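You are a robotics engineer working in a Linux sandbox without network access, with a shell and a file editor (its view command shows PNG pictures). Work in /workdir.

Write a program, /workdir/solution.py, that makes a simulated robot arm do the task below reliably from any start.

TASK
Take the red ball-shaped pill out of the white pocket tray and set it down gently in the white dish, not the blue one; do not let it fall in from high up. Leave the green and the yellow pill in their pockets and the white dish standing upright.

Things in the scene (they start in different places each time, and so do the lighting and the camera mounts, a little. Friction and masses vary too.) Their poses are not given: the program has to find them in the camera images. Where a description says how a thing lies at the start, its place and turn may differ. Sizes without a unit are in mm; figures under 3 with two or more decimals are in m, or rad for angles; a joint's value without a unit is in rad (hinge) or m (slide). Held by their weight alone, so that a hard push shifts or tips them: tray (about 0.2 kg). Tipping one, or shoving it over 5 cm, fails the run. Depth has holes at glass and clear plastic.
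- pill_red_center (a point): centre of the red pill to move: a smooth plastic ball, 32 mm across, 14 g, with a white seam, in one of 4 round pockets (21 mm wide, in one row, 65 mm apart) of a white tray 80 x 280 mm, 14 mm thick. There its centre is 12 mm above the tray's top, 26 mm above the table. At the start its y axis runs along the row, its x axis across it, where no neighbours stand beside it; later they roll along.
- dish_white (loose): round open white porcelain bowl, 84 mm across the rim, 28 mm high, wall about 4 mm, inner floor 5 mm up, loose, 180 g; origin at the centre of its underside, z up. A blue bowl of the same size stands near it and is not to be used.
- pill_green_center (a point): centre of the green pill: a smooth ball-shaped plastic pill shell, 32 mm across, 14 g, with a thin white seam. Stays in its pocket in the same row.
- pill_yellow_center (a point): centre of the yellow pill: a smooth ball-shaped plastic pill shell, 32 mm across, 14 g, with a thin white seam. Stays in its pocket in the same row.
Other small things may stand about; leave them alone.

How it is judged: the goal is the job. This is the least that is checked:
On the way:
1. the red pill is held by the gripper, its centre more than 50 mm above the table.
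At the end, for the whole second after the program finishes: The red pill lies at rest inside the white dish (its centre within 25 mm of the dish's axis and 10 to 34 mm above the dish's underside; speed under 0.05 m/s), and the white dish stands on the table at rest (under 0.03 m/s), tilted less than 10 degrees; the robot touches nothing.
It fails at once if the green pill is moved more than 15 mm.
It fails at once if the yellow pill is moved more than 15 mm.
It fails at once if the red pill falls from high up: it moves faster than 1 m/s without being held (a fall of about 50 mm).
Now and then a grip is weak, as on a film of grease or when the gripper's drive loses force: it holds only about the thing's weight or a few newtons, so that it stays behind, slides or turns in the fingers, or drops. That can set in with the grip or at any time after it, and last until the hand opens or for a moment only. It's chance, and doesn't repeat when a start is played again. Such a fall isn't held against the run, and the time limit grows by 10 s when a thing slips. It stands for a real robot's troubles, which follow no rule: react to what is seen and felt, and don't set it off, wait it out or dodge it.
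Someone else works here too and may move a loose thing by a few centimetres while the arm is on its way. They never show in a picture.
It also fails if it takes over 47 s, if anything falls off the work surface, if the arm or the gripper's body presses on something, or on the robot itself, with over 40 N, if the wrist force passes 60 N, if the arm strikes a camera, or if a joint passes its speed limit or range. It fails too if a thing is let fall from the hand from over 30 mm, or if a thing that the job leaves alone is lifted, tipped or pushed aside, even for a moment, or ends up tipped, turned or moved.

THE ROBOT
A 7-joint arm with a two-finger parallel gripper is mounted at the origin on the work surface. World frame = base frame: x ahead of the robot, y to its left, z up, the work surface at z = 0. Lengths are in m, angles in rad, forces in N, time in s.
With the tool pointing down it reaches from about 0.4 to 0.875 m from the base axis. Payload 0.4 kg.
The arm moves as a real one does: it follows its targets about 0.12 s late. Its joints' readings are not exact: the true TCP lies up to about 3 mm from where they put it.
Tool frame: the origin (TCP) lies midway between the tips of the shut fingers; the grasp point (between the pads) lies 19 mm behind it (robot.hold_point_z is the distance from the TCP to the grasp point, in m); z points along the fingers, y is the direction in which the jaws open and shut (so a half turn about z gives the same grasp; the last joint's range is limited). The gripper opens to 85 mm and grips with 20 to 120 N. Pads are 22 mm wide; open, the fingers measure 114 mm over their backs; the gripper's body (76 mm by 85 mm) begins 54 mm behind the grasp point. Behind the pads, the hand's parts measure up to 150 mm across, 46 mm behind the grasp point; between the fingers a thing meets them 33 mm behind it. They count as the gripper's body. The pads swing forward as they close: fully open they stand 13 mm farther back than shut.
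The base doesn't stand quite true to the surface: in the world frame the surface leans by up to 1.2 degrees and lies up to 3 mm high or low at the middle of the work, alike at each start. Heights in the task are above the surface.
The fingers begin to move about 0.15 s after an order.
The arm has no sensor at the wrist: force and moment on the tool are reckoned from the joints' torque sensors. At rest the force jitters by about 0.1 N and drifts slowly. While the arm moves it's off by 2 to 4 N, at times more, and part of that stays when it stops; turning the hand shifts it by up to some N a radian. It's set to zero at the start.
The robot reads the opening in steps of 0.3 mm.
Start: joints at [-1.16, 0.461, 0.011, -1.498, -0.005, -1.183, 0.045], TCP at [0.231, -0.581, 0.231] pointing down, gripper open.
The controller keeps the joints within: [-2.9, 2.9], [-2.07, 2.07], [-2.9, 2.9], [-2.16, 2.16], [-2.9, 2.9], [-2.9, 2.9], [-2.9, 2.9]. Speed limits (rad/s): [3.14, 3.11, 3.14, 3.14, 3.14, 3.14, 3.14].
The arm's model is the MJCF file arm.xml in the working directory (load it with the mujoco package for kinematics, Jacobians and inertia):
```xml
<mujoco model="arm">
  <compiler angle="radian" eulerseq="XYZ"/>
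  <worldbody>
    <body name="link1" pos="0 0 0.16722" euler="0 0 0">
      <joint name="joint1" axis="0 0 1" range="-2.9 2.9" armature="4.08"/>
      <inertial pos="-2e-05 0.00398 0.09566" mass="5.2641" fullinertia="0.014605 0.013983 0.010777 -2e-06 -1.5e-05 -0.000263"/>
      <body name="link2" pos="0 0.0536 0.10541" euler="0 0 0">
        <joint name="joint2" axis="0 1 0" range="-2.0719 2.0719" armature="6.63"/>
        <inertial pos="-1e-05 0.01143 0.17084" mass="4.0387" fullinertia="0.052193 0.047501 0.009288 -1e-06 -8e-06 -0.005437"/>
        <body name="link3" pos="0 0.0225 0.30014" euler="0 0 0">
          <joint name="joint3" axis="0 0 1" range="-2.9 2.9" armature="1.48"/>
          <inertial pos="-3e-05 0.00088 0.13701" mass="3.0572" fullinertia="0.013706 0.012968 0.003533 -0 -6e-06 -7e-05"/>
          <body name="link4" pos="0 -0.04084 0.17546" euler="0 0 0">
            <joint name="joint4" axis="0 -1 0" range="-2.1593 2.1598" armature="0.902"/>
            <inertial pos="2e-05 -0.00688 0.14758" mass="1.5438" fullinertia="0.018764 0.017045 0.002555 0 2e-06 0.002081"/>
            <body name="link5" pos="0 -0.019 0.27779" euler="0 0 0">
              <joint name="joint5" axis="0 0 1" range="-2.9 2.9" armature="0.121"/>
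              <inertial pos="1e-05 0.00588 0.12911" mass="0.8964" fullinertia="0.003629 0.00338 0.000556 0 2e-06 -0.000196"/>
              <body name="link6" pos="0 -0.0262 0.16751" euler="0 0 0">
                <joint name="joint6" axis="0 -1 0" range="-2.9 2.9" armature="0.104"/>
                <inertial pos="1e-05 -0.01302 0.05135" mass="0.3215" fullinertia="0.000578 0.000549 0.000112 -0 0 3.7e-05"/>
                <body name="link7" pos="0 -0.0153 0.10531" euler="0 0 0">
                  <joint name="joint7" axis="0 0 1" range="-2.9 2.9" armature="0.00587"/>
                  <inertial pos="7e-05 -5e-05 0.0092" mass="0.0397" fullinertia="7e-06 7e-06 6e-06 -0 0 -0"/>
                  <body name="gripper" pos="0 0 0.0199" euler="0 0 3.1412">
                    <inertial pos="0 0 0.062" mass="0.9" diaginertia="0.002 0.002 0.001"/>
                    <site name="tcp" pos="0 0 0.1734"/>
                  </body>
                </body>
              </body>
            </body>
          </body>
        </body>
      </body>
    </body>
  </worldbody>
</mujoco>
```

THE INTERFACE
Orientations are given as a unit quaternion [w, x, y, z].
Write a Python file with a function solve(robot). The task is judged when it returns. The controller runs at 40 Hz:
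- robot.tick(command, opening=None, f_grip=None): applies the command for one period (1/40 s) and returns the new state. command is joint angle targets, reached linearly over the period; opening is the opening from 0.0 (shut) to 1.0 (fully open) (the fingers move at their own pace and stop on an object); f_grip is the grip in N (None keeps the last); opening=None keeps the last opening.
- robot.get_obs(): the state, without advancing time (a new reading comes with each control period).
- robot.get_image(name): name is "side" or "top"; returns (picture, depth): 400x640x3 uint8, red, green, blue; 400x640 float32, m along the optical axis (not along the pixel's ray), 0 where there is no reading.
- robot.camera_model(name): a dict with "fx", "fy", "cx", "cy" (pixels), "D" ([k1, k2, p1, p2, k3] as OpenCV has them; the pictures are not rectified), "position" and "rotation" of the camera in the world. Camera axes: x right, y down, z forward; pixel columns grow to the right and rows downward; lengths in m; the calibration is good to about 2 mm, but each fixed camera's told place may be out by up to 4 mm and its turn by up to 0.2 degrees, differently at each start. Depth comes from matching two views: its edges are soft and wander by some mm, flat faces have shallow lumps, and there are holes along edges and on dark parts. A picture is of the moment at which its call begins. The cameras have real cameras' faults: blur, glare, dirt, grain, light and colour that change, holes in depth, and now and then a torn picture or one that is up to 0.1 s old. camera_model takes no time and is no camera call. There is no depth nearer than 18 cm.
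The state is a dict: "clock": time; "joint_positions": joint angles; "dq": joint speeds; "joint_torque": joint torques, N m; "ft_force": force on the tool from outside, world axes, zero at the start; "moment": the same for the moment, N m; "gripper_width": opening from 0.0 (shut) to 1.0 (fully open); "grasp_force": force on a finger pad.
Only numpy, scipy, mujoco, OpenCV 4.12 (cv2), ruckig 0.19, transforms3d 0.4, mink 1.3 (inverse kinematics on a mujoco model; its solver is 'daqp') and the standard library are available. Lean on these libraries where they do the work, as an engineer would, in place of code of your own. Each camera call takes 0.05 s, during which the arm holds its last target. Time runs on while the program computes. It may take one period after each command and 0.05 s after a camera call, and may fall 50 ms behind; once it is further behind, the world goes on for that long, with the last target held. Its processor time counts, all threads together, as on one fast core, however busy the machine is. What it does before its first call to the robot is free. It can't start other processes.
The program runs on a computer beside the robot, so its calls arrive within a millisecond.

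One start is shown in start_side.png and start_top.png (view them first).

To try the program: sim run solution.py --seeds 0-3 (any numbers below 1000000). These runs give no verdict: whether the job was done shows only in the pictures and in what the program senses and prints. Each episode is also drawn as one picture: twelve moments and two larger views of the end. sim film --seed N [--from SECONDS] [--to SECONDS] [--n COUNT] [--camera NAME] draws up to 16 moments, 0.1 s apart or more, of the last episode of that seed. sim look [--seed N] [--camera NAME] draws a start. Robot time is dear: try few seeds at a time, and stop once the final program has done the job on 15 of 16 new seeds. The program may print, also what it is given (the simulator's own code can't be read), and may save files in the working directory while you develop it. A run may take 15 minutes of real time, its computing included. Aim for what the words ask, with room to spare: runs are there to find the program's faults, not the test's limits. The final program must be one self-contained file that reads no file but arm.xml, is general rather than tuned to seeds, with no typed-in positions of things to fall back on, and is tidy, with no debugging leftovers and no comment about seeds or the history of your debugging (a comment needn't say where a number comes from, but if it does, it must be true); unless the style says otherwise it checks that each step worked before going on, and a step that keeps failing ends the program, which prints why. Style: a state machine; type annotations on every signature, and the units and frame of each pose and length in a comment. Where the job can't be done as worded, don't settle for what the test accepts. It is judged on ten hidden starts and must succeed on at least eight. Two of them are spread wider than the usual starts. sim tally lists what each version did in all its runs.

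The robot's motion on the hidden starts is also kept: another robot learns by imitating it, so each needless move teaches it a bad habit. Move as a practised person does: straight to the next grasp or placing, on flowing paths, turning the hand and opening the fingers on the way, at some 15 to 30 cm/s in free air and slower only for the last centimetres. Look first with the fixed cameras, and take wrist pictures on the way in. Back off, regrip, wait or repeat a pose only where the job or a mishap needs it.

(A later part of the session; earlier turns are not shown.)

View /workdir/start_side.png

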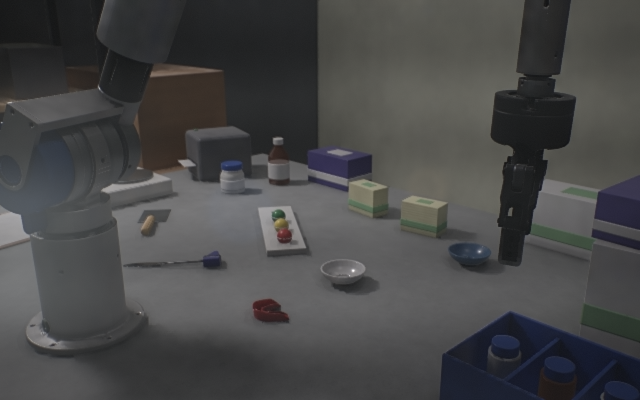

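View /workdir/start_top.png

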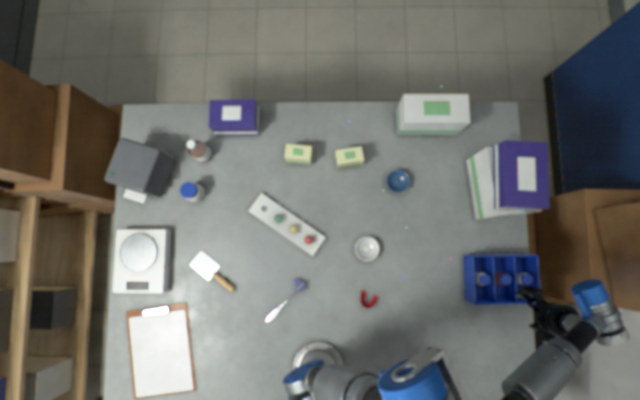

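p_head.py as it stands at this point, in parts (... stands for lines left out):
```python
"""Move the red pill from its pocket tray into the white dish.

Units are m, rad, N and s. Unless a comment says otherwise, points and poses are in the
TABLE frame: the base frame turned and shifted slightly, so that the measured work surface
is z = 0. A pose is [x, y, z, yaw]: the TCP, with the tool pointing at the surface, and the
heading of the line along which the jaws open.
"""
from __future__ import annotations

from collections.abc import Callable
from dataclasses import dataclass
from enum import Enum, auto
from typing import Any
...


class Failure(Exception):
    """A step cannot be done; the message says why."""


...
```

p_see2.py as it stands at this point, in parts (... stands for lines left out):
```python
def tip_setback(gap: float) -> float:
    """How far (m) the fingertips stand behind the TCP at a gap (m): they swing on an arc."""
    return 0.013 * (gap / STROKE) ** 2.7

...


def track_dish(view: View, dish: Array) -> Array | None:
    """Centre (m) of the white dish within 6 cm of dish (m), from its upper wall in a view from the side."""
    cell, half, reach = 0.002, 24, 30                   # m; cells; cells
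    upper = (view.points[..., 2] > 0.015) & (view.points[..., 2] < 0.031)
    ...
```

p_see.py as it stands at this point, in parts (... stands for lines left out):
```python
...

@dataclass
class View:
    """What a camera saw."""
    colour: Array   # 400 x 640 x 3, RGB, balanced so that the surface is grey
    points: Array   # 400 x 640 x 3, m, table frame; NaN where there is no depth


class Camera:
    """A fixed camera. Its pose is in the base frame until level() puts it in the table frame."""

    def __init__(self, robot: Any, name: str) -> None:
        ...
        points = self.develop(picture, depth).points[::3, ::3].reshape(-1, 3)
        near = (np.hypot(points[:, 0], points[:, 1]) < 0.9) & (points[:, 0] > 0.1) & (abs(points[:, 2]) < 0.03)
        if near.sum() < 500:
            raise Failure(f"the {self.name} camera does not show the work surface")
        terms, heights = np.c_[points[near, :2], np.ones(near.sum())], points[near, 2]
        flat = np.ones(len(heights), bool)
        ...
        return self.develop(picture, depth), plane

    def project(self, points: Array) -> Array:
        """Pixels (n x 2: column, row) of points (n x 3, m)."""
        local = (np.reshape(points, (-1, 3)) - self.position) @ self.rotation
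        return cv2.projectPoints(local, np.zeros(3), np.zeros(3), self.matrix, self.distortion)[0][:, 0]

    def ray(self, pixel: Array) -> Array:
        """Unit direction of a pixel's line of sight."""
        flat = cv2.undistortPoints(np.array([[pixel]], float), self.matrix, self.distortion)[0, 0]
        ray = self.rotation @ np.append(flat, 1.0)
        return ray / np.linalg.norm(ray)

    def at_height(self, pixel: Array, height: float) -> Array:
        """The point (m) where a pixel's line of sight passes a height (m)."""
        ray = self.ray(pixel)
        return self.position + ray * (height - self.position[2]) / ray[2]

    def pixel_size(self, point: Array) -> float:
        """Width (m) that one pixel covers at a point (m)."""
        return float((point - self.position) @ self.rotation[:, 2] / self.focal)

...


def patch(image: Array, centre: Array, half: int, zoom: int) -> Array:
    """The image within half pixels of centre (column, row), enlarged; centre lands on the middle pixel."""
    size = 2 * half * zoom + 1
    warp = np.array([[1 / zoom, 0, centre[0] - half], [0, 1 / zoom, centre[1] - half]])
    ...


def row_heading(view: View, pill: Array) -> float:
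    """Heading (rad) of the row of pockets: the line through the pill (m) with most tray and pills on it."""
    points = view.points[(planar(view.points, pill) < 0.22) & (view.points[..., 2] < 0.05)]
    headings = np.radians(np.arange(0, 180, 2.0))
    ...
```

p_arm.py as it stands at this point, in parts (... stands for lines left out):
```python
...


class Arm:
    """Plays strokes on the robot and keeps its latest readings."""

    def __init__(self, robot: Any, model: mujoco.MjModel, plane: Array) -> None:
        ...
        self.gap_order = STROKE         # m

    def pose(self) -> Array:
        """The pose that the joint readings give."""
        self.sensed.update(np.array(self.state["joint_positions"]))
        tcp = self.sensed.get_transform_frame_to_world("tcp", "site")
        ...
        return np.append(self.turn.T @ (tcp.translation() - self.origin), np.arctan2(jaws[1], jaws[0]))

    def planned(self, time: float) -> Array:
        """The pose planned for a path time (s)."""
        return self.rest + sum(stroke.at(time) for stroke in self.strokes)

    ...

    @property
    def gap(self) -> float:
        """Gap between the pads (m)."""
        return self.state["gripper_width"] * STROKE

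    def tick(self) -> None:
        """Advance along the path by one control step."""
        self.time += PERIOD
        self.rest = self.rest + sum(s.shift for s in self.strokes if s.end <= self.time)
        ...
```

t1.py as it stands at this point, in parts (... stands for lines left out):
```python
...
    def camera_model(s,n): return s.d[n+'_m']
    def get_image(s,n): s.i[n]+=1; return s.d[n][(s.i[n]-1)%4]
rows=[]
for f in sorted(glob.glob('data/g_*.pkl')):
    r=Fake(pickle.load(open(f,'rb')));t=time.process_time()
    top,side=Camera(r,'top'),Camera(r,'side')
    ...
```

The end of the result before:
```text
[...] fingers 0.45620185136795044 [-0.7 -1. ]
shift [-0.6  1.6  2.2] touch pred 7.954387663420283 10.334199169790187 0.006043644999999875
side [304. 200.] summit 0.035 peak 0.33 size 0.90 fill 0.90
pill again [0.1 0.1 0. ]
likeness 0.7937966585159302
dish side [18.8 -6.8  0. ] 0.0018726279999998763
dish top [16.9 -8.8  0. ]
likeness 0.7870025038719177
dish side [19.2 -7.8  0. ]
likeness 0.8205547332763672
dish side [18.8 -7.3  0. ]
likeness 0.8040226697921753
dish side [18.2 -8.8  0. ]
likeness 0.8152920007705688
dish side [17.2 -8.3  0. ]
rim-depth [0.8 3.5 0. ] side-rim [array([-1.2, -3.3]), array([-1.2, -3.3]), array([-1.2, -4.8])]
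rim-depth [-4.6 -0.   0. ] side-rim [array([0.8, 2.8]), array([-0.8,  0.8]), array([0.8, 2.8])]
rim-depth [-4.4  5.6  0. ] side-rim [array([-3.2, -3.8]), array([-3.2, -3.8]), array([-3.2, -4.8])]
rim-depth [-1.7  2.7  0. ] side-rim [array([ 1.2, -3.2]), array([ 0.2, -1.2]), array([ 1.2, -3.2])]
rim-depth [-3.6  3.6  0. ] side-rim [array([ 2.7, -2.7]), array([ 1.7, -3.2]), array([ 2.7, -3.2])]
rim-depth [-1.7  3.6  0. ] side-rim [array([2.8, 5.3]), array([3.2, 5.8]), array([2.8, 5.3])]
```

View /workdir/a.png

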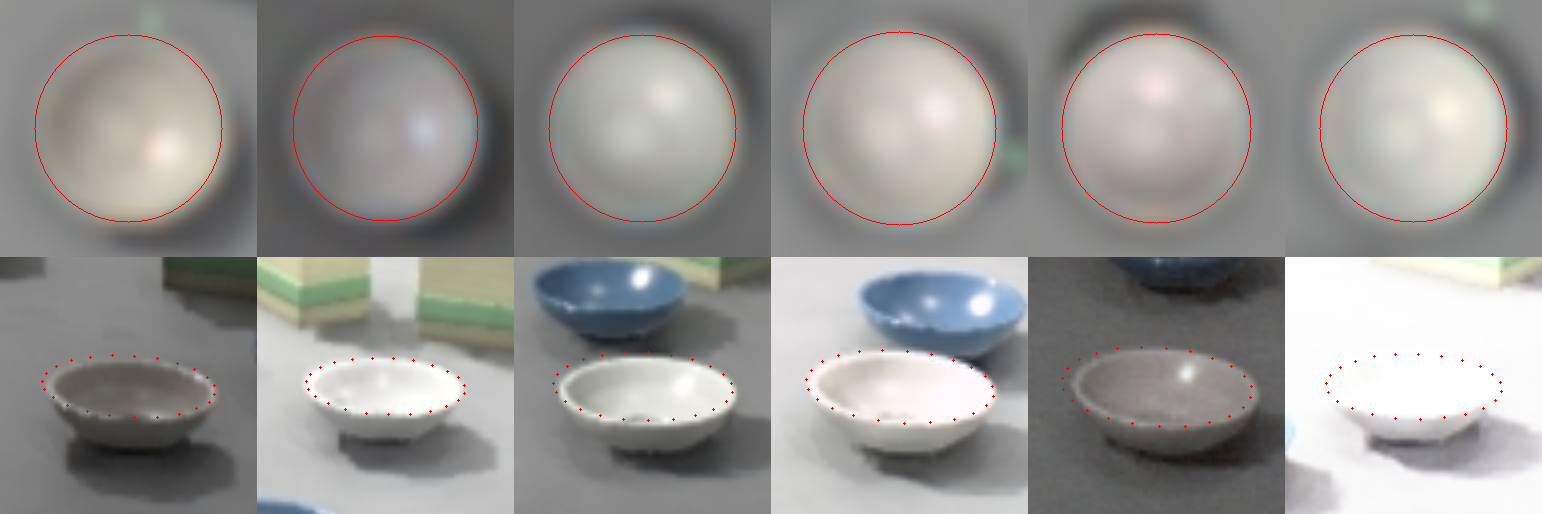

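```bash
cd /workdir; cat > solution.py <<'E'
"""Move the red pill from its pocket tray into the white dish.

Units are m, rad, N and s. Unless a comment says otherwise, points and poses are in the
TABLE frame: the base frame turned and shifted slightly, so that the measured work surface
is z = 0. A pose is [x, y, z, yaw]: the TCP, with the tool pointing at the surface, and the
heading of the line along which the jaws open.

Both cameras survey the table. On the way down to the pill the side camera sees fingers and
pill together, which takes out most of the cameras' and the arm's errors; on the way down to
the dish it checks where the dish stands by then.
"""
from __future__ import annotations

from collections import Counter
from collections.abc import Callable
from dataclasses import dataclass
from enum import Enum, auto
from typing import Any

import cv2
import mink
import mujoco
import numpy as np
import ruckig
from scipy.optimize import least_squares
from scipy.spatial.transform import Rotation

Array = np.ndarray
cv2.setNumThreads(1)

PERIOD = 1 / 40                 # s, one control step
MAX_TRIES = 6                   # of any one state

# Things (m; heights above the surface).
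PILL_RADIUS = 0.016
PILL_IN_POCKET = 0.026          # height of the pill's centre
PILL_IN_DISH = 0.021            # height of the pill's centre
TRAY_TOP = 0.014
DISH_RADIUS = 0.042
# A dish as the depth camera's soft edges show it: distances from its axis, and heights there.
DISH_PROFILE = ((0.0, 0.011, 0.020, 0.028, 0.033, 0.037, 0.040, 0.045, 0.049),
                (0.005, 0.006, 0.010, 0.015, 0.019, 0.020, 0.018, 0.004, 0.0))

# Hand (m, in the tool frame).
FULL_GAP = 0.085                # between the pads, fully open
APPROACH_GAP = 0.050
DISH_GAP = 0.038                # clears the pill and still fits inside a dish
HOLDING_GAPS = (0.025, 0.035)   # the range that means a pill is between the pads
PAD_WIDTH = 0.022
PAD_THICKNESS = 0.007
TIP_UNSEEN = 0.003              # the fingers touch this far beyond their dark outline in a picture
GRIP_DEPTH = 0.0075             # TCP beyond the pill's centre; the tips stay clear of the tray
GRIP_FORCE = 30.0               # N
CONTACT_FORCE = 5.0             # N, rise in upward force that means the hand has met something

# Motion.
FAST, SLOW = 0.28, 0.06         # m/s, in free air and over the last stretch
ACCELERATION, JERK = 0.8, 5.0   # m/s^2, m/s^3
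LAST_STRETCH = 0.045            # m, straight down
CLEARANCE = 0.025               # m, TCP above whatever it passes over
TRAVEL_HEIGHT = 0.062           # m, lowest TCP height for crossing the table
REACH = (0.43, 0.875)           # m from the base axis, at the surface
UP = np.array([0.0, 0.0, 1.0, 0.0])     # a pose shift of 1 m, away from the surface


class Failure(Exception):
    """A step cannot be done; the message says why."""


def planar(a: Array, b: Array) -> Array:
    """Distance along the surface (m) between points a and b (m); broadcasts."""
    return np.sqrt((a[..., 0] - b[..., 0]) ** 2 + (a[..., 1] - b[..., 1]) ** 2)


def nearest_heading(heading: float, yaw: float) -> float:
    """Of the headings (rad) a whole number of half turns from heading, the one nearest to yaw (rad)."""
    return yaw + (heading - yaw + np.pi / 2) % np.pi - np.pi / 2


def table_frame(plane: Array) -> tuple[Array, Array]:
    """Axes and origin (m) of the table frame in the base frame, for a surface z = plane . [x, y, 1]."""
    return Rotation.from_rotvec([plane[1], -plane[0], 0.0]).as_matrix(), np.array([0.0, 0.0, plane[2]])


def tip_setback(gap: float) -> float:
    """How far (m) the fingertips stand behind the TCP at a gap (m): they swing on an arc."""
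    return 0.013 * (max(gap, 0.0) / FULL_GAP) ** 2.7


# ------------------------------------------------------------------------------ seeing

@dataclass
class View:
    """What a camera saw."""
    colour: Array   # 400 x 640 x 3, RGB, balanced so that the surface is grey
    points: Array   # 400 x 640 x 3, m, table frame; NaN where there is no depth


class Camera:
    """A fixed camera. Its pose is in the base frame until level() puts it in the table frame."""

    def __init__(self, robot: Any, name: str) -> None:
        model = robot.camera_model(name)
        self.robot, self.name = robot, name
        self.focal = model["fx"]                                    # pixels
        self.matrix = np.array([[model["fx"], 0, model["cx"]], [0, model["fy"], model["cy"]], [0, 0, 1]])
        self.distortion = np.array(model["D"], float)
        self.position = np.array(model["position"], float)          # m
        self.rotation = Rotation.from_quat(np.roll(model["rotation"], -1)).as_matrix()
        coarse = np.dstack(np.meshgrid(np.arange(-4.5, 648, 8), np.arange(-4.5, 408, 8)))     # pixels
        flat = cv2.undistortPoints(coarse.reshape(-1, 1, 2), self.matrix, self.distortion).reshape(coarse.shape)
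        flat = cv2.resize(flat, None, fx=8, fy=8)[8:-8, 8:-8]
        self.rays = np.dstack([flat, np.ones((400, 640))]).astype(np.float32)   # camera frame, z = 1
        self.gains = np.ones(3, np.float32)

    def expose(self, count: int) -> tuple[Array, Array]:
        """Mean picture and mean depth (m along the optical axis, NaN in holes) of count frames."""
        frames = [self.robot.get_image(self.name) for _ in range(count)]
        picture = sum(p.astype(np.float32) for p, _ in frames) / count
        readings = sum((d > 0).astype(np.float32) for _, d in frames)
        return picture, sum(d for _, d in frames) / np.where(readings > 0, readings, np.nan)

    def develop(self, picture: Array, depth: Array) -> View:
        return View(cv2.transform(picture, np.diag(self.gains)),
                    cv2.transform(self.rays * depth[..., None], np.c_[self.rotation, self.position]))

    def look(self, count: int = 1) -> View:
        return self.develop(*self.expose(count))

    def level(self) -> tuple[View, Array]:
        """Measure the surface, and refer the camera's pose and colours to it.

        Returns the view, and the surface as [dz/dx, dz/dy, z (m) at the base axis] in the base frame.
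        """
        picture, depth = self.expose(2)
        points = self.develop(picture, depth).points[::3, ::3].reshape(-1, 3)
        near = (planar(points, np.zeros(2)) < 0.9) & (points[:, 0] > 0.1) & (abs(points[:, 2]) < 0.03)
        if near.sum() < 500:
            raise Failure(f"the {self.name} camera does not show the work surface")
        terms, heights = np.c_[points[near, :2], np.ones(near.sum())], points[near, 2]
        flat = np.ones(len(heights), bool)
        for _ in range(6):
            plane = np.linalg.lstsq(terms[flat], heights[flat], rcond=None)[0]
            error = heights - terms @ plane
            flat = abs(error) < 2.3 * error[flat].std()
        grey = np.median(picture[::3, ::3].reshape(-1, 3)[near][flat], axis=0) + 1
        self.gains = (grey.mean() / grey).astype(np.float32)
        turn, origin = table_frame(plane)
        self.rotation, self.position = turn.T @ self.rotation, turn.T @ (self.position - origin)
        return self.develop(picture, depth), plane

    def project(self, points: Array) -> Array:
        """Pixels (n x 2: column, row) of points (n x 3, m)."""
        local = (np.reshape(points, (-1, 3)) - self.position) @ self.rotation
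        return cv2.projectPoints(local, np.zeros(3), np.zeros(3), self.matrix, self.distortion)[0][:, 0]

    def ray(self, pixel: Array) -> Array:
        """Unit direction of a pixel's line of sight."""
        flat = cv2.undistortPoints(np.array([[pixel]], float), self.matrix, self.distortion)[0, 0]
        ray = self.rotation @ np.append(flat, 1.0)
        return ray / np.linalg.norm(ray)

    def at_height(self, pixel: Array, height: float) -> Array:
        """The point (m) where a pixel's line of sight passes a height (m)."""
        ray = self.ray(pixel)
        return self.position + ray * (height - self.position[2]) / ray[2]

    def pixel_size(self, point: Array) -> float:
        """Width (m) that one pixel covers at a point (m)."""
        return float((point - self.position) @ self.rotation[:, 2] / self.focal)


def patch(image: Array, centre: Array, half: int, zoom: int) -> Array:
    """The image within half pixels of centre (column, row), enlarged; centre lands on the middle pixel."""
    size = 2 * half * zoom + 1
    warp = np.array([[1 / zoom, 0, centre[0] - half], [0, 1 / zoom, centre[1] - half]])
    return cv2.warpAffine(image, warp, (size, size), flags=cv2.INTER_LINEAR | cv2.WARP_INVERSE_MAP,
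                          borderMode=cv2.BORDER_REPLICATE)


def find_pill(camera: Camera, view: View) -> Array | None:
    """Pixel of the red pill's centre: a red, round thing of the pill's size and height."""
    red, green, blue = cv2.split(view.colour)
    redness = (red - green - 0.7 * abs(green - blue)) / (red + green + 20)      # near 0 or less if grey, yellow, brown
    mask = ((cv2.blur(redness, (3, 3)) > 0.1) & ~(view.points[..., 2] > 0.07)).astype(np.uint8)
    mask = cv2.morphologyEx(mask, cv2.MORPH_CLOSE, np.ones((3, 3), np.uint8))   # bridges the white seam
    count, labels, boxes, centres = cv2.connectedComponentsWithStats(mask)
    best, best_score = None, 0.0
    for label in range(1, count):
        left, top, width, height, area = boxes[label]
        if area < 12 or max(width, height) > 40:
            continue
        box = np.s_[top:top + height, left:left + width]
        inside = labels[box] == label
        points = view.points[max(top - 1, 0):top + height + 1, max(left - 1, 0):left + width + 1].reshape(-1, 3)
        own = view.points[box][inside]
        own = own[np.isfinite(own[:, 2])]
        if len(own) >= 5 and not 0.021 < np.percentile(own[:, 2], 90) < 0.055:
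            continue
        peak = np.percentile(redness[box][inside], 80)
        zoom, half = 4, max(width, height) // 2 + 3
        blob = (patch(redness, centres[label], half, zoom) > 0.4 * peak).astype(np.uint8)
        blob &= cv2.dilate(patch(mask, centres[label], half, zoom), np.ones((9, 9), np.uint8))
        if not blob.any():
            continue
        centre, radius = cv2.minEnclosingCircle(cv2.findNonZero(blob))
        pixel = centres[label] + np.array(centre) / zoom - half
        point = camera.at_height(pixel, PILL_IN_DISH)
        size = radius / zoom * camera.pixel_size(point) / PILL_RADIUS
        fill = blob.sum() / (np.pi * radius ** 2)
        score = peak * fill * (1 - abs(size - 1))
        if 0.7 < size < 1.35 and fill > 0.5 and score > best_score:
            best, best_score = pixel, score
    return best


def find_white_dish(camera: Camera, view: View) -> Array | None:
    """Centre (m, on the surface) of the white dish in a view from above: dish-shaped and not blue."""
    step = 2                                            # pixels
    heights = np.clip(view.points[::step, ::step, 2], -0.02, 0.05)
    known = np.isfinite(heights).astype(np.float32)
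    heights = np.nan_to_num(heights)
    radii = np.hypot(*np.mgrid[-8:9, -8:9]) * step * camera.position[2] / camera.focal    # m
    disc = (radii < DISH_RADIUS + 0.012).astype(np.float32)
    shape = np.interp(radii, *DISH_PROFILE).astype(np.float32)
    seen = cv2.filter2D(known, -1, disc)
    misfit = (cv2.filter2D(heights ** 2, -1, disc) - 2 * cv2.filter2D(heights, -1, disc * shape)
              + cv2.filter2D(known, -1, disc * shape ** 2)) / np.maximum(seen, 1)         # m^2
    red, _, blue = cv2.split(cv2.blur(view.colour[::step, ::step], (7, 7)))
    misfit[(seen < 0.5 * disc.sum()) | (red < 0.82 * blue)] = 1.0
    lowest, _, cell, _ = cv2.minMaxLoc(misfit)
    if lowest > 0.007 ** 2:
        return None
    guess = camera.at_height(step * np.array(cell), 0.015)[:2]
    points = view.points[planar(view.points, guess) < DISH_RADIUS + 0.012]
    fit = least_squares(lambda centre: points[:, 2] - np.interp(planar(points, centre), *DISH_PROFILE), guess,
                        x_scale=0.001, loss="soft_l1", f_scale=0.005, max_nfev=15)
    return np.append(fit.x, 0.0)


def track_dish(view: View, dish: Array) -> Array | None:
    """Centre (m) of the white dish within 6 cm of dish (m), from its upper wall in a view from the side."""
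    cell, half, reach = 0.002, 24, 30                   # m; cells; cells
    upper = (view.points[..., 2] > 0.015) & (view.points[..., 2] < 0.031)
    points, colours = view.points[upper], view.colour[upper]
    points = points[colours[:, 0] > 0.8 * colours[:, 2]]                        # not the blue dish
    borders = (np.arange(-half - reach, half + reach + 2) - 0.5) * cell
    counts = np.histogram2d(points[:, 1] - dish[1], points[:, 0] - dish[0], (borders, borders))[0]
    density = np.sqrt(cv2.GaussianBlur(counts.astype(np.float32), (0, 0), 1.5))
    ring = np.exp(-((np.hypot(*np.mgrid[-half:half + 1, -half:half + 1]) * cell - 0.034) / 0.007) ** 2)
    match = cv2.matchTemplate(density, ring.astype(np.float32), cv2.TM_CCOEFF_NORMED)
    _, likeness, _, best = cv2.minMaxLoc(cv2.resize(match, None, fx=4, fy=4, interpolation=cv2.INTER_CUBIC))
    if likeness < 0.5:
        return None
    return dish + np.append((np.array(best) - 1.5) / 4 - reach, 0.0) * cell


def find_fingers(camera: Camera, view: View, background: View, pose: Array, gap: float) -> Array | None:
    """Shift (m, across the line of sight) from where a pose and a gap (m) put the fingers to where they are seen."""
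    zoom, half, reach = 3, 34, 7                        # half and reach in pixels
    centre = camera.project(pose[:3])[0]
    now, before = (patch(v.colour, centre, half + reach, zoom).mean(axis=2) + 5 for v in (view, background))
    darkening = np.clip(1 - now / (before * np.percentile(now / before, 65)), 0.0, 0.6).astype(np.float32)
    jaws = np.array([np.cos(pose[3]), np.sin(pose[3]), 0.0])
    axes = np.array([jaws, np.cross(UP[:3], jaws), UP[:3]])

    def outline(length: float, margin: float) -> Array:
        """Mask of the last length (m) of both fingers, grown by margin (m)."""
        canvas = np.zeros((2 * half * zoom + 1,) * 2, np.uint8)
        for side in (-1, 1):
            corners = np.array([[side * out, across, tip_setback(gap) + TIP_UNSEEN + up]
                                for out in (gap / 2 - margin, gap / 2 + PAD_THICKNESS + margin)
                                for across in (-PAD_WIDTH / 2 - margin, PAD_WIDTH / 2 + margin)
                                for up in (-margin, length)])
            pixels = (camera.project(pose[:3] + corners @ axes) - centre + half) * zoom
            cv2.fillConvexPoly(canvas, cv2.convexHull(np.int32(pixels * 16)), 1, shift=4)
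        return canvas.astype(np.float32)

    pads = outline(0.045, 0.0)
    edges = cv2.GaussianBlur(pads, (0, 0), 0.6 * zoom) - cv2.GaussianBlur(pads, (0, 0), 1.8 * zoom)
    edges *= outline(0.018, 0.007)
    match = cv2.matchTemplate(darkening, edges, cv2.TM_CCORR) / np.maximum(edges, 0).sum()
    _, contrast, _, best = cv2.minMaxLoc(match)
    shift = np.array(best) / zoom - reach
    if contrast < 0.18 or abs(shift).max() >= reach:
        return None
    return (camera.ray(centre + shift) - camera.ray(centre)) * np.linalg.norm(pose[:3] - camera.position)


class Clutter:
    """Everything that stands on the surface, as seen from above."""

    def __init__(self, view: View) -> None:
        heights = cv2.medianBlur(np.nan_to_num(view.points[..., 2]), 5)
        standing = (heights > 0.008) & (heights < 0.18) & (abs(view.points[..., 2] - heights) < 0.015)
        self.points = np.c_[view.points[standing][:, :2], heights[standing]]    # n x 3, m

    def row_heading(self, pill: Array) -> float:
        """Heading (rad) of the row of pockets: the line through the pill (m) with most tray and pills on it."""
        x, y, z = (self.points[(planar(self.points, pill) < 0.22) & (self.points[:, 2] < 0.05)] - pill * [1, 1, 0]).T
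        headings = np.radians(np.arange(0, 180, 2.0))
        aside = np.outer(np.cos(headings), y) - np.outer(np.sin(headings), x)   # m
        return float(headings[np.argmax(np.maximum(0, 1 - abs(aside) / PILL_RADIUS) @ z ** 2)])

    def free_heading(self, spot: Array, inner: float, outer: float, above: float, yaw: float) -> float:
        """Jaw heading (rad) near yaw that points away from things higher than above (m), inner to outer (m) from spot."""
        distance = planar(self.points, spot)
        near = (distance > inner) & (distance < outer) & (self.points[:, 2] > above)
        if near.sum() < 5:
            return yaw
        bearings = np.arctan2(self.points[near, 1] - spot[1], self.points[near, 0] - spot[0])
        crowded = np.angle(np.sum((outer - distance[near]) * np.exp(2j * bearings))) / 2
        return nearest_heading(crowded + np.pi / 2, yaw)

    def crossing_heights(self, start: Array, goal: Array) -> tuple[float, float]:
        """TCP heights (m) at the two ends of a straight crossing from start to goal (m) that clears everything."""
        line = (goal - start)[:2]
        share = np.clip((self.points[:, :2] - start[:2]) @ line / max(line @ line, 1e-6), 1e-3, 1.0)
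        under = planar(self.points, start[:2] + share[:, None] * line) < 0.055
        needed = self.points[under, 2] + CLEARANCE
        leave = np.max(needed, initial=max(start[2], TRAVEL_HEIGHT))
        return leave, np.max(leave + (needed - leave) / share[under], initial=TRAVEL_HEIGHT)


# ------------------------------------------------------------------------------ moving

@dataclass
class Stroke:
    """A shift of the pose that ends at rest. Strokes that overlap in time add up to one flowing path."""
    shift: Array                # [m, m, m, rad]
    bow: Array                  # [m, m, m, rad], departure from the straight line at half way
    profile: ruckig.Trajectory  # share of the shift done, against time
    start: float                # s, path time

    @property
    def end(self) -> float:
        return self.start + self.profile.duration

    def at(self, time: float) -> Array:
        """The shift done by a path time (s)."""
        share = self.profile.at_time(min(max(time - self.start, 0.0), self.profile.duration))[0][0]
        return share * self.shift + 4 * share * (1 - share) * self.bow


class Arm:
    """Plays strokes on the robot and keeps its latest readings."""

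    def __init__(self, robot: Any, model: mujoco.MjModel, plane: Array) -> None:
        self.robot = robot
        self.state = robot.get_obs()
        self.turn, self.origin = table_frame(plane)
        self.commanded = mink.Configuration(model, np.array(self.state["joint_positions"]))
        self.sensed = mink.Configuration(model)
        self.tool_task = mink.FrameTask("tcp", "site", position_cost=1.0, orientation_cost=0.1)
        self.posture_task = mink.PostureTask(model, cost=[0, 0, 0.01, 0, 0, 0, 0])     # keeps the elbow up
        self.posture_task.set_target(self.commanded.q)
        self.limits = [mink.ConfigurationLimit(model, min_distance_from_limits=0.02),
                       mink.VelocityLimit(model, {model.joint(i).name: 1.2 for i in range(model.njnt)})]
        self.rest = self.pose()         # the pose to which the strokes add
        self.strokes: list[Stroke] = []
        self.time = 0.0                 # s, path time: it stands still while a picture is taken
        self.gap_order = FULL_GAP       # m

    def pose(self) -> Array:
        """The pose that the joint readings give."""
        self.sensed.update(np.array(self.state["joint_positions"]))
        tcp = self.sensed.get_transform_frame_to_world("tcp", "site")
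        jaws = self.turn.T @ tcp.rotation().as_matrix()[:, 1]
        return np.append(self.turn.T @ (tcp.translation() - self.origin), np.arctan2(jaws[1], jaws[0]))

    def planned(self, time: float) -> Array:
        """The pose planned for a path time (s)."""
        return self.rest + sum(stroke.at(time) for stroke in self.strokes)

    @property
    def goal(self) -> Array:
        """The pose at which the path ends."""
        return self.rest + sum(stroke.shift for stroke in self.strokes)

    @property
    def end(self) -> float:
        """The path time (s) at which the path ends."""
        return max([self.time] + [stroke.end for stroke in self.strokes])

    @property
    def gap(self) -> float:
        """Gap between the pads (m)."""
        return self.state["gripper_width"] * FULL_GAP

    def add(self, shift: Array, speed: float, start: float, bow: Array | None = None, entry: float = 0.0) -> float:
        """Add a stroke: shift [m, m, m, rad] at up to speed (m/s), from path time start (s). Returns its end (s).

        entry is the share of the shift per second with which it begins.
        """
        length = max(np.linalg.norm(shift[:3]), 0.2 * abs(shift[3]), 1e-4)      # m
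        limits = ruckig.InputParameter(1)
        limits.current_position, limits.current_velocity, limits.target_position = [0.0], [entry], [1.0]
        limits.max_velocity, limits.max_acceleration = [speed / length], [ACCELERATION / length]
        limits.max_jerk = [JERK / length]
        profile = ruckig.Trajectory(1)
        ruckig.Ruckig(1).calculate(limits, profile)
        self.strokes.append(Stroke(shift, np.zeros(4) if bow is None else bow, profile, max(start, self.time)))
        return self.strokes[-1].end

    def brake(self) -> None:
        """Drop the path and come to rest smoothly."""
        here = self.planned(self.time)
        velocity = (self.planned(self.time + PERIOD) - here) / PERIOD
        lead = (np.linalg.norm(velocity[:3]) / ACCELERATION + ACCELERATION / JERK) / 2 + 0.01   # s
        self.rest, self.strokes = here, []
        self.add(velocity * lead, 2 * FAST, self.time, entry=1 / lead)

    def yield_to_contact(self) -> None:
        """Drop the path and stay at the height that the hand has reached."""
        self.rest, self.strokes = self.planned(self.time), []
        self.rest[2] = self.pose()[2]

    def tick(self) -> None:
        """Advance along the path by one control step."""
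        self.time += PERIOD
        self.rest = self.rest + sum(s.shift for s in self.strokes if s.end <= self.time)
        self.strokes = [s for s in self.strokes if s.end > self.time]
        pose = self.planned(self.time)
        jaws, down = np.array([np.cos(pose[3]), np.sin(pose[3]), 0.0]), -UP[:3]
        axes = self.turn @ np.column_stack([np.cross(jaws, down), jaws, down])
        self.tool_task.set_target(mink.SE3.from_rotation_and_translation(
            mink.SO3.from_matrix(axes), self.turn @ pose[:3] + self.origin))
        for _ in range(2):
            velocity = mink.solve_ik(self.commanded, [self.tool_task, self.posture_task], PERIOD, "daqp",
                                     damping=1e-6, limits=self.limits)
            self.commanded.integrate_inplace(velocity, PERIOD)
        self.state = self.robot.tick(self.commanded.q, opening=self.gap_order / FULL_GAP, f_grip=GRIP_FORCE)

    def run(self, until: float, stop: Callable[[], bool] = bool) -> bool:
        """Follow the path up to a path time (s). True if stop() ended it before that."""
        while self.time < until:
            self.tick()
            if stop():
                return True
        return False


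# ------------------------------------------------------------------------------ the job

class State(Enum):
    SURVEY = auto()     # find the surface, the pill and the dish
    REACH = auto()      # go to the pill, and aim on the way down
    GRASP = auto()      # come down around it and grip
    CARRY = auto()      # take it to the dish, and aim on the way down
    PLACE = auto()      # set it on the dish's floor
    RELEASE = auto()    # let go, rise, and see that it lies in the dish
    SEARCH = auto()     # after a mishap: find where the pill has come to rest
    DONE = auto()


class Job:
    """The state machine: each state is a method that checks its own result and returns the next state."""
    top: Camera
    side: Camera
    arm: Arm
    background: View    # the side view before the hand came into it
    clutter: Clutter
    pill: Array         # m, centre of the red pill where it last lay
    dish: Array         # m, centre of the white dish's underside
    dish_above: Array   # m, the same by the top camera alone

    def __init__(self, robot: Any, model: mujoco.MjModel) -> None:
        self.robot, self.model = robot, model
        self.aim = np.zeros(3)          # m, added to a seen point to get the arm's reading when it is there
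        self.hang = GRIP_DEPTH          # m, height of the held pill's centre above the TCP
        self.trouble = ""               # the last thing that went wrong

    def run(self) -> None:
        steps = {State.SURVEY: self.survey, State.REACH: self.reach, State.GRASP: self.grasp,
                 State.CARRY: self.carry, State.PLACE: self.place, State.RELEASE: self.release,
                 State.SEARCH: self.search}
        state, tries = State.SURVEY, Counter()
        while state is not State.DONE:
            tries[state] += 1
            if tries[state] > MAX_TRIES:
                raise Failure(f"{state.name} was tried {MAX_TRIES} times; last trouble: {self.trouble}")
            state = steps[state]()

    def mishap(self, trouble: str, state: State) -> State:
        """Report what went wrong, and pass on the state that deals with it."""
        self.trouble = trouble
        print(f"{self.robot.get_obs()['clock']:.1f} s: {trouble}")
        return state

    # States

    def survey(self) -> State:
        self.top, self.side = Camera(self.robot, "top"), Camera(self.robot, "side")
        (above, top_plane), (self.background, side_plane) = self.top.level(), self.side.level()
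        top_pixel, side_pixel = find_pill(self.top, above), find_pill(self.side, self.background)
        if top_pixel is None:
            return self.mishap("the red pill is not to be seen", State.SURVEY)
        self.pill = self.top.at_height(top_pixel, PILL_IN_POCKET)
        if side_pixel is not None:
            # Each camera's place is out by some mm: move both until they agree on the pill.
            half_way = (self.side.at_height(side_pixel, PILL_IN_POCKET) - self.pill) / 2
            if np.linalg.norm(half_way) < 0.012:
                self.pill += half_way
                self.top.position += half_way
                above.points += half_way
                self.side.position -= half_way
        dish = find_white_dish(self.top, above)
        if dish is None:
            return self.mishap("the white dish is not to be seen", State.SURVEY)
        self.dish = self.dish_above = dish
        self.clutter = Clutter(above)
        self.arm = Arm(self.robot, self.model, (top_plane + side_plane) / 2)
        return State.REACH

    def reach(self) -> State:
        arm = self.arm
        if not REACH[0] - 0.05 < np.hypot(*self.pill[:2]) < REACH[1]:
            raise Failure("the red pill lies out of reach")
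        if self.pill[2] > PILL_IN_POCKET - 0.002:
            yaw = nearest_heading(self.clutter.row_heading(self.pill) + np.pi / 2, arm.goal[3])
        else:
            yaw = self.clutter.free_heading(self.pill, 0.022, 0.065, 0.008, arm.goal[3])
        arm.gap_order = APPROACH_GAP
        arm.run(self.plan_move(self.grasp_point(), yaw))

        pose, gap, view = arm.pose(), arm.gap, self.side.look()
        shift = find_fingers(self.side, view, self.background, pose, gap)
        if shift is not None:
            self.aim = -shift
        pixel = find_pill(self.side, view)
        if pixel is not None:
            seen = self.side.at_height(pixel, self.pill[2])
            if planar(seen, self.pill) > 0.008:
                return self.mishap("the pill has moved", State.SEARCH)
        arm.add(np.append(self.grasp_point() - arm.goal[:3], 0.0), SLOW, arm.time)
        return State.GRASP

    def grasp(self) -> State:
        arm = self.arm
        touched = self.contact_sensor()

        def blocked() -> bool:
            return touched() or arm.state["grasp_force"] > 2.0

        if arm.run(arm.end - 0.05, blocked):
            arm.yield_to_contact()
            if arm.goal[2] - self.grasp_point()[2] > 0.008 or self.pill[2] < PILL_IN_POCKET - 0.002:
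                return self.mishap("the fingers met something beside the pill", State.SEARCH)
            # They stand on the tray, which tells how high the grip has to be.
            self.aim[2] = arm.goal[2] + tip_setback(arm.gap) - TRAY_TOP
            arm.run(arm.add((self.grasp_point()[2] - arm.goal[2]) * UP, SLOW, arm.time))
        arm.gap_order = 0.0
        arm.run(arm.end + PERIOD)
        dish = find_white_dish(self.top, self.top.look())       # while the fingers close
        if dish is not None:
            self.dish = self.dish_above = dish
        firm = arm.run(arm.time + 0.8, lambda: arm.state["grasp_force"] > 0.7 * GRIP_FORCE)
        if not firm or not self.holding():
            return self.mishap("the grip did not take", State.SEARCH)
        self.hang = self.pill[2] + self.aim[2] - arm.pose()[2]
        return State.CARRY

    def carry(self) -> State:
        arm = self.arm
        yaw = self.clutter.free_heading(self.dish, 0.0, 0.075, 0.048, arm.goal[3])
        if arm.run(self.plan_move(self.place_point(), yaw), lambda: not self.holding()):
            return self.mishap("the pill slipped out of the fingers", State.SEARCH)

        expected = self.dish
        if not self.update_dish(self.side.look()):
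            arm.brake()
            self.step_aside(self.dish)
            self.find_dish_again()
            return self.mishap("the dish was not where it had been", State.CARRY)
        if planar(self.dish, expected) > 0.01:
            arm.brake()
            return self.mishap("the dish has moved", State.CARRY)
        arm.add(np.append(self.place_point() - arm.goal[:3], 0.0), SLOW, arm.time)
        return State.PLACE

    def place(self) -> State:
        arm = self.arm
        touched = self.contact_sensor()
        if arm.run(arm.end + 0.05, lambda: touched() or not self.holding()):
            if not self.holding():
                return self.mishap("the pill slipped out of the fingers", State.SEARCH)
            arm.yield_to_contact()
            if arm.goal[2] - self.place_point()[2] > 0.008:
                return self.mishap("the hand met something above the dish's floor", State.CARRY)
        return State.RELEASE

    def release(self) -> State:
        arm = self.arm
        arm.gap_order = DISH_GAP
        if not arm.run(arm.time + 1.0, lambda: arm.gap > DISH_GAP - 0.004):
            return self.mishap("the fingers did not open", State.RELEASE)
        arm.run(arm.add(0.07 * UP, FAST, arm.time))
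        sightings = []
        for _ in range(2):
            view = self.side.look()
            pixel = find_pill(self.side, view)
            if pixel is None or not self.update_dish(view):
                return self.mishap("the pill is not to be seen in the dish", State.SEARCH)
            sightings.append(self.side.at_height(pixel, PILL_IN_DISH))
            arm.run(arm.time + 0.1)
        if planar(sightings[1], self.dish) > 0.02 or planar(*sightings) > 0.005:
            return self.mishap("the pill does not lie still in the dish", State.SEARCH)
        return State.DONE

    def search(self) -> State:
        arm = self.arm
        arm.brake()
        arm.gap_order = DISH_GAP
        arm.run(arm.add(max(TRAVEL_HEIGHT - arm.goal[2], 0.0) * UP, FAST, arm.time))
        arm.run(arm.end + 0.1)
        last, aside, deadline = None, False, arm.state["clock"] + 12.0
        while arm.state["clock"] < deadline:
            pill, rough = self.locate_pill()
            if pill is None and not aside:
                self.step_aside(rough)
                aside = True
            elif pill is not None and last is not None and planar(pill, last) < 0.002:
                self.pill = pill
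                self.update_dish(self.side.look())
                return State.DONE if planar(pill, self.dish) < 0.02 else State.REACH
            last = pill
            arm.run(arm.time + 0.2)
        raise Failure("the red pill was lost: it is not to be seen at rest anywhere")

    # Seeing and feeling

    def holding(self) -> bool:
        return HOLDING_GAPS[0] < self.arm.gap < HOLDING_GAPS[1]

    def contact_sensor(self) -> Callable[[], bool]:
        """A test for contact from below: the upward force (N) rises above its slowly drifting level."""
        level = self.arm.state["ft_force"][2]

        def touched() -> bool:
            nonlocal level
            rise = self.arm.state["ft_force"][2] - level
            level += 0.05 * rise
            return rise > CONTACT_FORCE

        return touched

    def update_dish(self, view: View) -> bool:
        """Bring the dish's place up to date from a side view. False if it is not seen there."""
        seen = track_dish(view, self.dish)
        if seen is not None:
            self.dish = (seen + self.dish_above) / 2 if planar(seen, self.dish_above) < 0.012 else seen
        return seen is not None

    def find_dish_again(self) -> None:
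        dish = find_white_dish(self.top, self.top.look(2))
        if dish is None:
            raise Failure("the white dish is no longer to be seen")
        self.dish = self.dish_above = dish

    def locate_pill(self) -> tuple[Array | None, Array]:
        """The pill's centre (m) if the cameras fix it, and in any case the best guess of its place (m)."""
        side_pixel = find_pill(self.side, self.side.look())
        rough = self.arm.goal[:3] if side_pixel is None else self.side.at_height(side_pixel, self.pill[2])
        if side_pixel is not None:
            if planar(rough, self.pill) < 0.005:
                return self.pill, rough
            in_dish = self.side.at_height(side_pixel, PILL_IN_DISH)
            if planar(in_dish, self.dish) < 0.012:
                return in_dish, rough
        above = self.top.look()
        top_pixel = find_pill(self.top, above)
        if top_pixel is None:
            return None, rough
        # Its height follows from what it lies on.
        pill = self.top.at_height(top_pixel, PILL_IN_DISH)
        distance = planar(above.points, pill)
        support = np.median(above.points[(distance > 0.021) & (distance < 0.03), 2])
        return self.top.at_height(top_pixel, PILL_IN_POCKET if support > TRAY_TOP / 2 else PILL_RADIUS), rough

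    # Moving

    def grasp_point(self) -> Array:
        """TCP position (m) for gripping the pill."""
        return self.pill + self.aim - GRIP_DEPTH * UP[:3]

    def place_point(self) -> Array:
        """TCP position (m) at which the held pill is about to touch the dish's floor."""
        return self.dish + self.aim + (PILL_IN_DISH - self.hang + 0.0005) * UP[:3]

    def plan_crossing(self, point: Array, yaw: float) -> float:
        """Plan to rise as needed and cross to point (m), or to above it, turning to yaw (rad). Returns the end (s)."""
        arm = self.arm
        leave, arrive = self.clutter.crossing_heights(arm.goal, np.append(point, yaw))
        start = arm.time
        if leave > arm.goal[2] + 0.001:
            start = arm.add((leave - arm.goal[2]) * UP, FAST, start) - 0.3
        goal = np.array([point[0], point[1], max(arrive, point[2]), yaw])
        middle = (arm.goal + goal) / 2 * [1, 1, 0, 0]
        bow = middle * max(0.0, (REACH[0] + 0.03) / np.linalg.norm(middle) - 1)     # around the base
        return arm.add(goal - arm.goal, FAST, start, bow)

    def plan_move(self, point: Array, yaw: float) -> float:
        """Plan one flowing path down onto point (m) with yaw (rad). Returns when (s) the last stretch is under way."""
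        arm = self.arm
        slow_from = point[2] + LAST_STRETCH
        crossed = self.plan_crossing(np.append(point[:2], slow_from + 0.02), yaw)
        lowered = arm.add((slow_from - arm.goal[2]) * UP, FAST, crossed - 0.4)
        lowered = max(lowered, crossed)
        arm.add(-LAST_STRETCH * UP, SLOW, lowered - 0.22)
        return lowered + 0.05

    def step_aside(self, spot: Array) -> None:
        """Swing the arm round the base, out of the top camera's view of a spot (m)."""
        arm = self.arm
        bearing = np.arctan2(spot[1], spot[0])
        bearing += 0.5 if bearing < 0 else -0.5
        point = np.array([0.5 * np.cos(bearing), 0.5 * np.sin(bearing), 0.12])
        arm.run(self.plan_crossing(point, arm.goal[3]) + 0.1)


def solve(robot: Any) -> None:
    job = Job(robot, mujoco.MjModel.from_xml_path("arm.xml"))
    try:
        job.run()
        print("The red pill lies in the white dish.")
    except Failure as failure:
        print(f"Gave up: {failure}")
E
sed -i '/points = view.points\[max(top - 1/d' solution.py
cat > wrap.py <<'E'

_solve=solve
def solve(robot):
    r=Rec(robot);g=globals()
    np.set_printoptions(suppress=True,precision=1,linewidth=150)
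    def traced(name):
        f=getattr(Job,name)
        def w(self):
            o=f(self);a=getattr(self,'arm',None)
            if a: print('  %.2f %s->%s'%(r.get_obs()['clock'],name,o.name),'pill',self.pill*1e3,'dish',self.dish[:2]*1e3,'aim',self.aim*1e3,'err',(a.pose()-a.goal)[:3]*1e3,'gap %.1f f %.0f'%(a.gap*1e3,a.state['grasp_force']))
            return o
        setattr(Job,name,w)
    for n in 'survey reach grasp carry place release search'.split(): traced(n)
    if 'hook' in g: hook(r)
    try: _solve(r)
    finally: r.save(TAG)
E
cat > mk.sh <<'E'
#!/bin/bash
# mk.sh TAG [hookfile]
(cat solution.py rec.py wrap.py; echo "TAG='$1'"; [ -n "$2" ] && cat $2) > dev.py
E
chmod +x mk.sh
cat > t4.py <<'E'
import pickle,glob,time
from solution import *
class Fake2:
    def __init__(s,d): s.d=d;s.i={'top':0,'side':0}
    def camera_model(s,n): return s.d[n+'_m']
    def get_obs(s): return s.d['obs']
    def get_image(s,n): s.i[n]+=1; return s.d[n][(s.i[n]-1)%4]
for f in sorted(glob.glob('data/g_*.pkl')):
    j=Job(Fake2(pickle.load(open(f,'rb'))),mujoco.MjModel.from_xml_path('arm.xml'));t=time.process_time();j.survey();t1=time.process_time()
    d=find_white_dish(j.top,j.top.look());t2=time.process_time()
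    print(j.pill.round(4),j.dish.round(4),((d-j.dish)*1e3).round(1),np.degrees(j.clutter.row_heading(j.pill)),j.clutter.crossing_heights(j.arm.goal,np.append(j.pill,0)),j.clutter.crossing_heights(j.pill,j.dish),j.clutter.free_heading(j.dish,0,.075,.048,0),round(t1-t,3),round(t2-t1,3))
E
python t4.py; ./mk.sh v1; sim run dev.py --seeds 0-3
```

```text
[0.5807 0.1571 0.026 ] [ 0.5512 -0.2219  0.    ] [1.6 0.5 0. ] 102.0 (np.float32(0.22185646), np.float64(0.06581699044930128)) (np.float32(0.06620773), np.float64(0.06620772927999496)) 0 0.065 0.021
[0.6152 0.0894 0.026 ] [ 0.6328 -0.1349  0.    ] [-0.4 -1.9  0. ] 90.0 (np.float32(0.22286008), np.float64(0.06421853601932526)) (np.float32(0.06442319), np.float64(0.06442318856716156)) 0 0.064 0.023
[0.634  0.0951 0.026 ] [ 0.5376 -0.2485  0.    ] [0.1 1.3 0. ] 98.0 (np.float32(0.22756948), np.float64(0.0664307028055191)) (np.float32(0.066430695), np.float64(0.06643069535493851)) 0 0.055 0.02
[0.4998 0.0796 0.026 ] [ 0.4942 -0.2864  0.    ] [-1.2 -0.   0. ] 64.0 (np.float32(0.22421825), np.float64(0.06403137743473053)) (np.float32(0.064867094), np.float64(0.06486709415912628)) 0 0.059 0.02
[0.5668 0.0937 0.026 ] [ 0.4763 -0.2951  0.    ] [-0.2  1.7  0. ] 64.0 (np.float32(0.22369651), np.float64(0.06411184370517731)) (np.float32(0.064111836), np.float64(0.06411183625459671)) 0 0.062 0.021
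[0.603  0.1014 0.026 ] [ 0.5478 -0.2336  0.    ] [0.1 1.1 0. ] 92.0 (np.float32(0.22396138), np.float64(0.0630042552947998)) (np.float32(0.06418268), np.float64(0.06418267637491226)) 0 0.051 0.021
seed 0: ran (10.2 s)
  peaks (forces smoothed over 0.04 s; joint_speed as a share of its limit): {'wrist_N': 4.45, 'joint_speed': 0.29}
  printed:
      0.20 survey->REACH pill [499.6  79.3  26. ] dish [ 493.7 -287.1] aim [0. 0. 0.] err [0. 0. 0.] gap 85.0 f 0
      3.52 reach->GRASP pill [499.6  79.3  26. ] dish [ 493.7 -287.1] aim [ 0.7 -0.3  0.7] err [-0.  -0.1 41.8] gap 49.9 f 0
      4.47 grasp->CARRY pill [499.6  79.3  26. ] dish [ 493.8 -285.8] aim [ 0.7 -0.3  0.7] err [-0.2  0.1 -0.3] gap 29.8 f 33
      6.88 carry->PLACE pill [499.6  79.3  26. ] dish [ 493.2 -285.7] aim [ 0.7 -0.3  0.7] err [ 1.7  0.3 42. ] gap 29.8 f 30
      7.62 place->RELEASE pill [499.6  79.3  26. ] dish [ 493.2 -285.7] aim [ 0.7 -0.3  0.7] err [-0.1  0.1  0.2] gap 29.8 f 31
      8.90 release->DONE pill [499.6  79.3  26. ] dish [ 494.7 -285.7] aim [ 0.7 -0.3  0.7] err [-0.6 -0.2 -0.5] gap 37.9 f 0
    The red pill lies in the white dish.
    saved v1 707
seed 1: ran (10.92 s)
  peaks (forces smoothed over 0.04 s; joint_speed as a share of its limit): {'wrist_N': 1.17, 'joint_speed': 0.2}
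  printed:
      0.20 survey->REACH pill [633.6  94.8  26. ] dish [ 535.8 -247.1] aim [0. 0. 0.] err [0. 0. 0.] gap 85.0 f 0
      3.77 reach->GRASP pill [633.6  94.8  26. ] dish [ 535.8 -247.1] aim [ 3.6 -1.2  5.9] err [-4.1  0.5 36.4] gap 49.9 f 0
      4.72 grasp->CARRY pill [633.6  94.8  26. ] dish [ 537.  -247.4] aim [ 3.6 -1.2  5.9] err [0.8 1.2 0.3] gap 29.8 f 33
      7.05 carry->PLACE pill [633.6  94.8  26. ] dish [ 533.4 -247. ] aim [ 3.6 -1.2  5.9] err [ 5.2 -0.6 43.7] gap 29.8 f 30
      7.80 place->RELEASE pill [633.6  94.8  26. ] dish [ 533.4 -247. ] aim [ 3.6 -1.2  5.9] err [-0.4  0.2  0. ] gap 29.8 f 30
    9.1 s: the pill does not lie still in the dish
      9.07 release->SEARCH pill [633.6  94.8  26. ] dish [ 534.8 -246.7] aim [ 3.6 -1.2  5.9] err [-0.4 -0.1 -0.3] gap 37.9 f 0
      9.62 search->DONE pill [ 536.1 -235.9   21. ] dish [ 535.  -246.9] aim [ 3.6 -1.2  5.9] err [-0.1 -0.2 -0. ] gap 37.9 f 0
    The red pill lies in the white dish.
    saved v1 111
seed 2: ran (9.95 s)
  peaks (forces smoothed over 0.04 s; joint_speed as a share of its limit): {'wrist_N': 1.26, 'joint_speed': 0.22}; upsets: ['dish_white was moved 19 mm at 2.4 s']
  printed:
      0.20 survey->REACH pill [615.1  89.1  26. ] dish [ 632.8 -134.7] aim [0. 0. 0.] err [0. 0. 0.] gap 85.0 f 0
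      3.73 reach->GRASP pill [615.1  89.1  26. ] dish [ 632.8 -134.7] aim [ 1.3 -0.9  0.7] err [-1.6  0.4 41.7] gap 49.9 f 0
      4.67 grasp->CARRY pill [615.1  89.1  26. ] dish [ 648.9 -145.2] aim [ 1.3 -0.9  0.7] err [-0.3  0.6 -0.3] gap 29.8 f 33
      6.62 carry->PLACE pill [615.1  89.1  26. ] dish [ 647.  -143.6] aim [ 1.3 -0.9  0.7] err [ 3.  -1.3 41.8] gap 29.8 f 30
      7.38 place->RELEASE pill [615.1  89.1  26. ] dish [ 647.  -143.6] aim [ 1.3 -0.9  0.7] err [-0.6 -0.8 -0.2] gap 29.8 f 30
      8.65 release->DONE pill [615.1  89.1  26. ] dish [ 649.1 -143.8] aim [ 1.3 -0.9  0.7] err [-0.2  0.   0.3] gap 37.9 f 0
    The red pill lies in the white dish.
    saved v1 844
seed 3: ran (10.5 s)
  peaks (forces smoothed over 0.04 s; joint_speed as a share of its limit): {'wrist_N': 1.42, 'joint_speed': 0.2}; upsets: ['dish_white was moved 25 mm at 1.5 s']
  printed:
      0.20 survey->REACH pill [580.7 156.4  26. ] dish [ 552.3 -219.7] aim [0. 0. 0.] err [0. 0. 0.] gap 85.0 f 0
      3.88 reach->GRASP pill [580.7 156.4  26. ] dish [ 552.3 -219.7] aim [0.8 0.7 3.8] err [-1.1 -1.5 38.7] gap 49.9 f 0
      4.83 grasp->CARRY pill [580.7 156.4  26. ] dish [ 538.9 -198.9] aim [0.8 0.7 3.8] err [-0.2  0.  -0.3] gap 29.8 f 33
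      7.17 carry->PLACE pill [580.7 156.4  26. ] dish [ 539.5 -199.5] aim [0.8 0.7 3.8] err [ 0.6  1.1 42.9] gap 29.8 f 30
      7.92 place->RELEASE pill [580.7 156.4  26. ] dish [ 539.5 -199.5] aim [0.8 0.7 3.8] err [-0.4  0.2  0.1] gap 29.8 f 30
      9.20 release->DONE pill [580.7 156.4  26. ] dish [ 538.4 -200.1] aim [0.8 0.7 3.8] err [-0.5 -0.3 -0.4] gap 37.9 f 0
    The red pill lies in the white dish.
    saved v1 129
seed 0 drawn, picture: /workdir/pics/film_13_0.png
seed 1 drawn, picture: /workdir/pics/film_13_1.png
seed 2 drawn, picture: /workdir/pics/film_13_2.png
seed 3 drawn, picture: /workdir/pics/film_13_3.png
4 run
```

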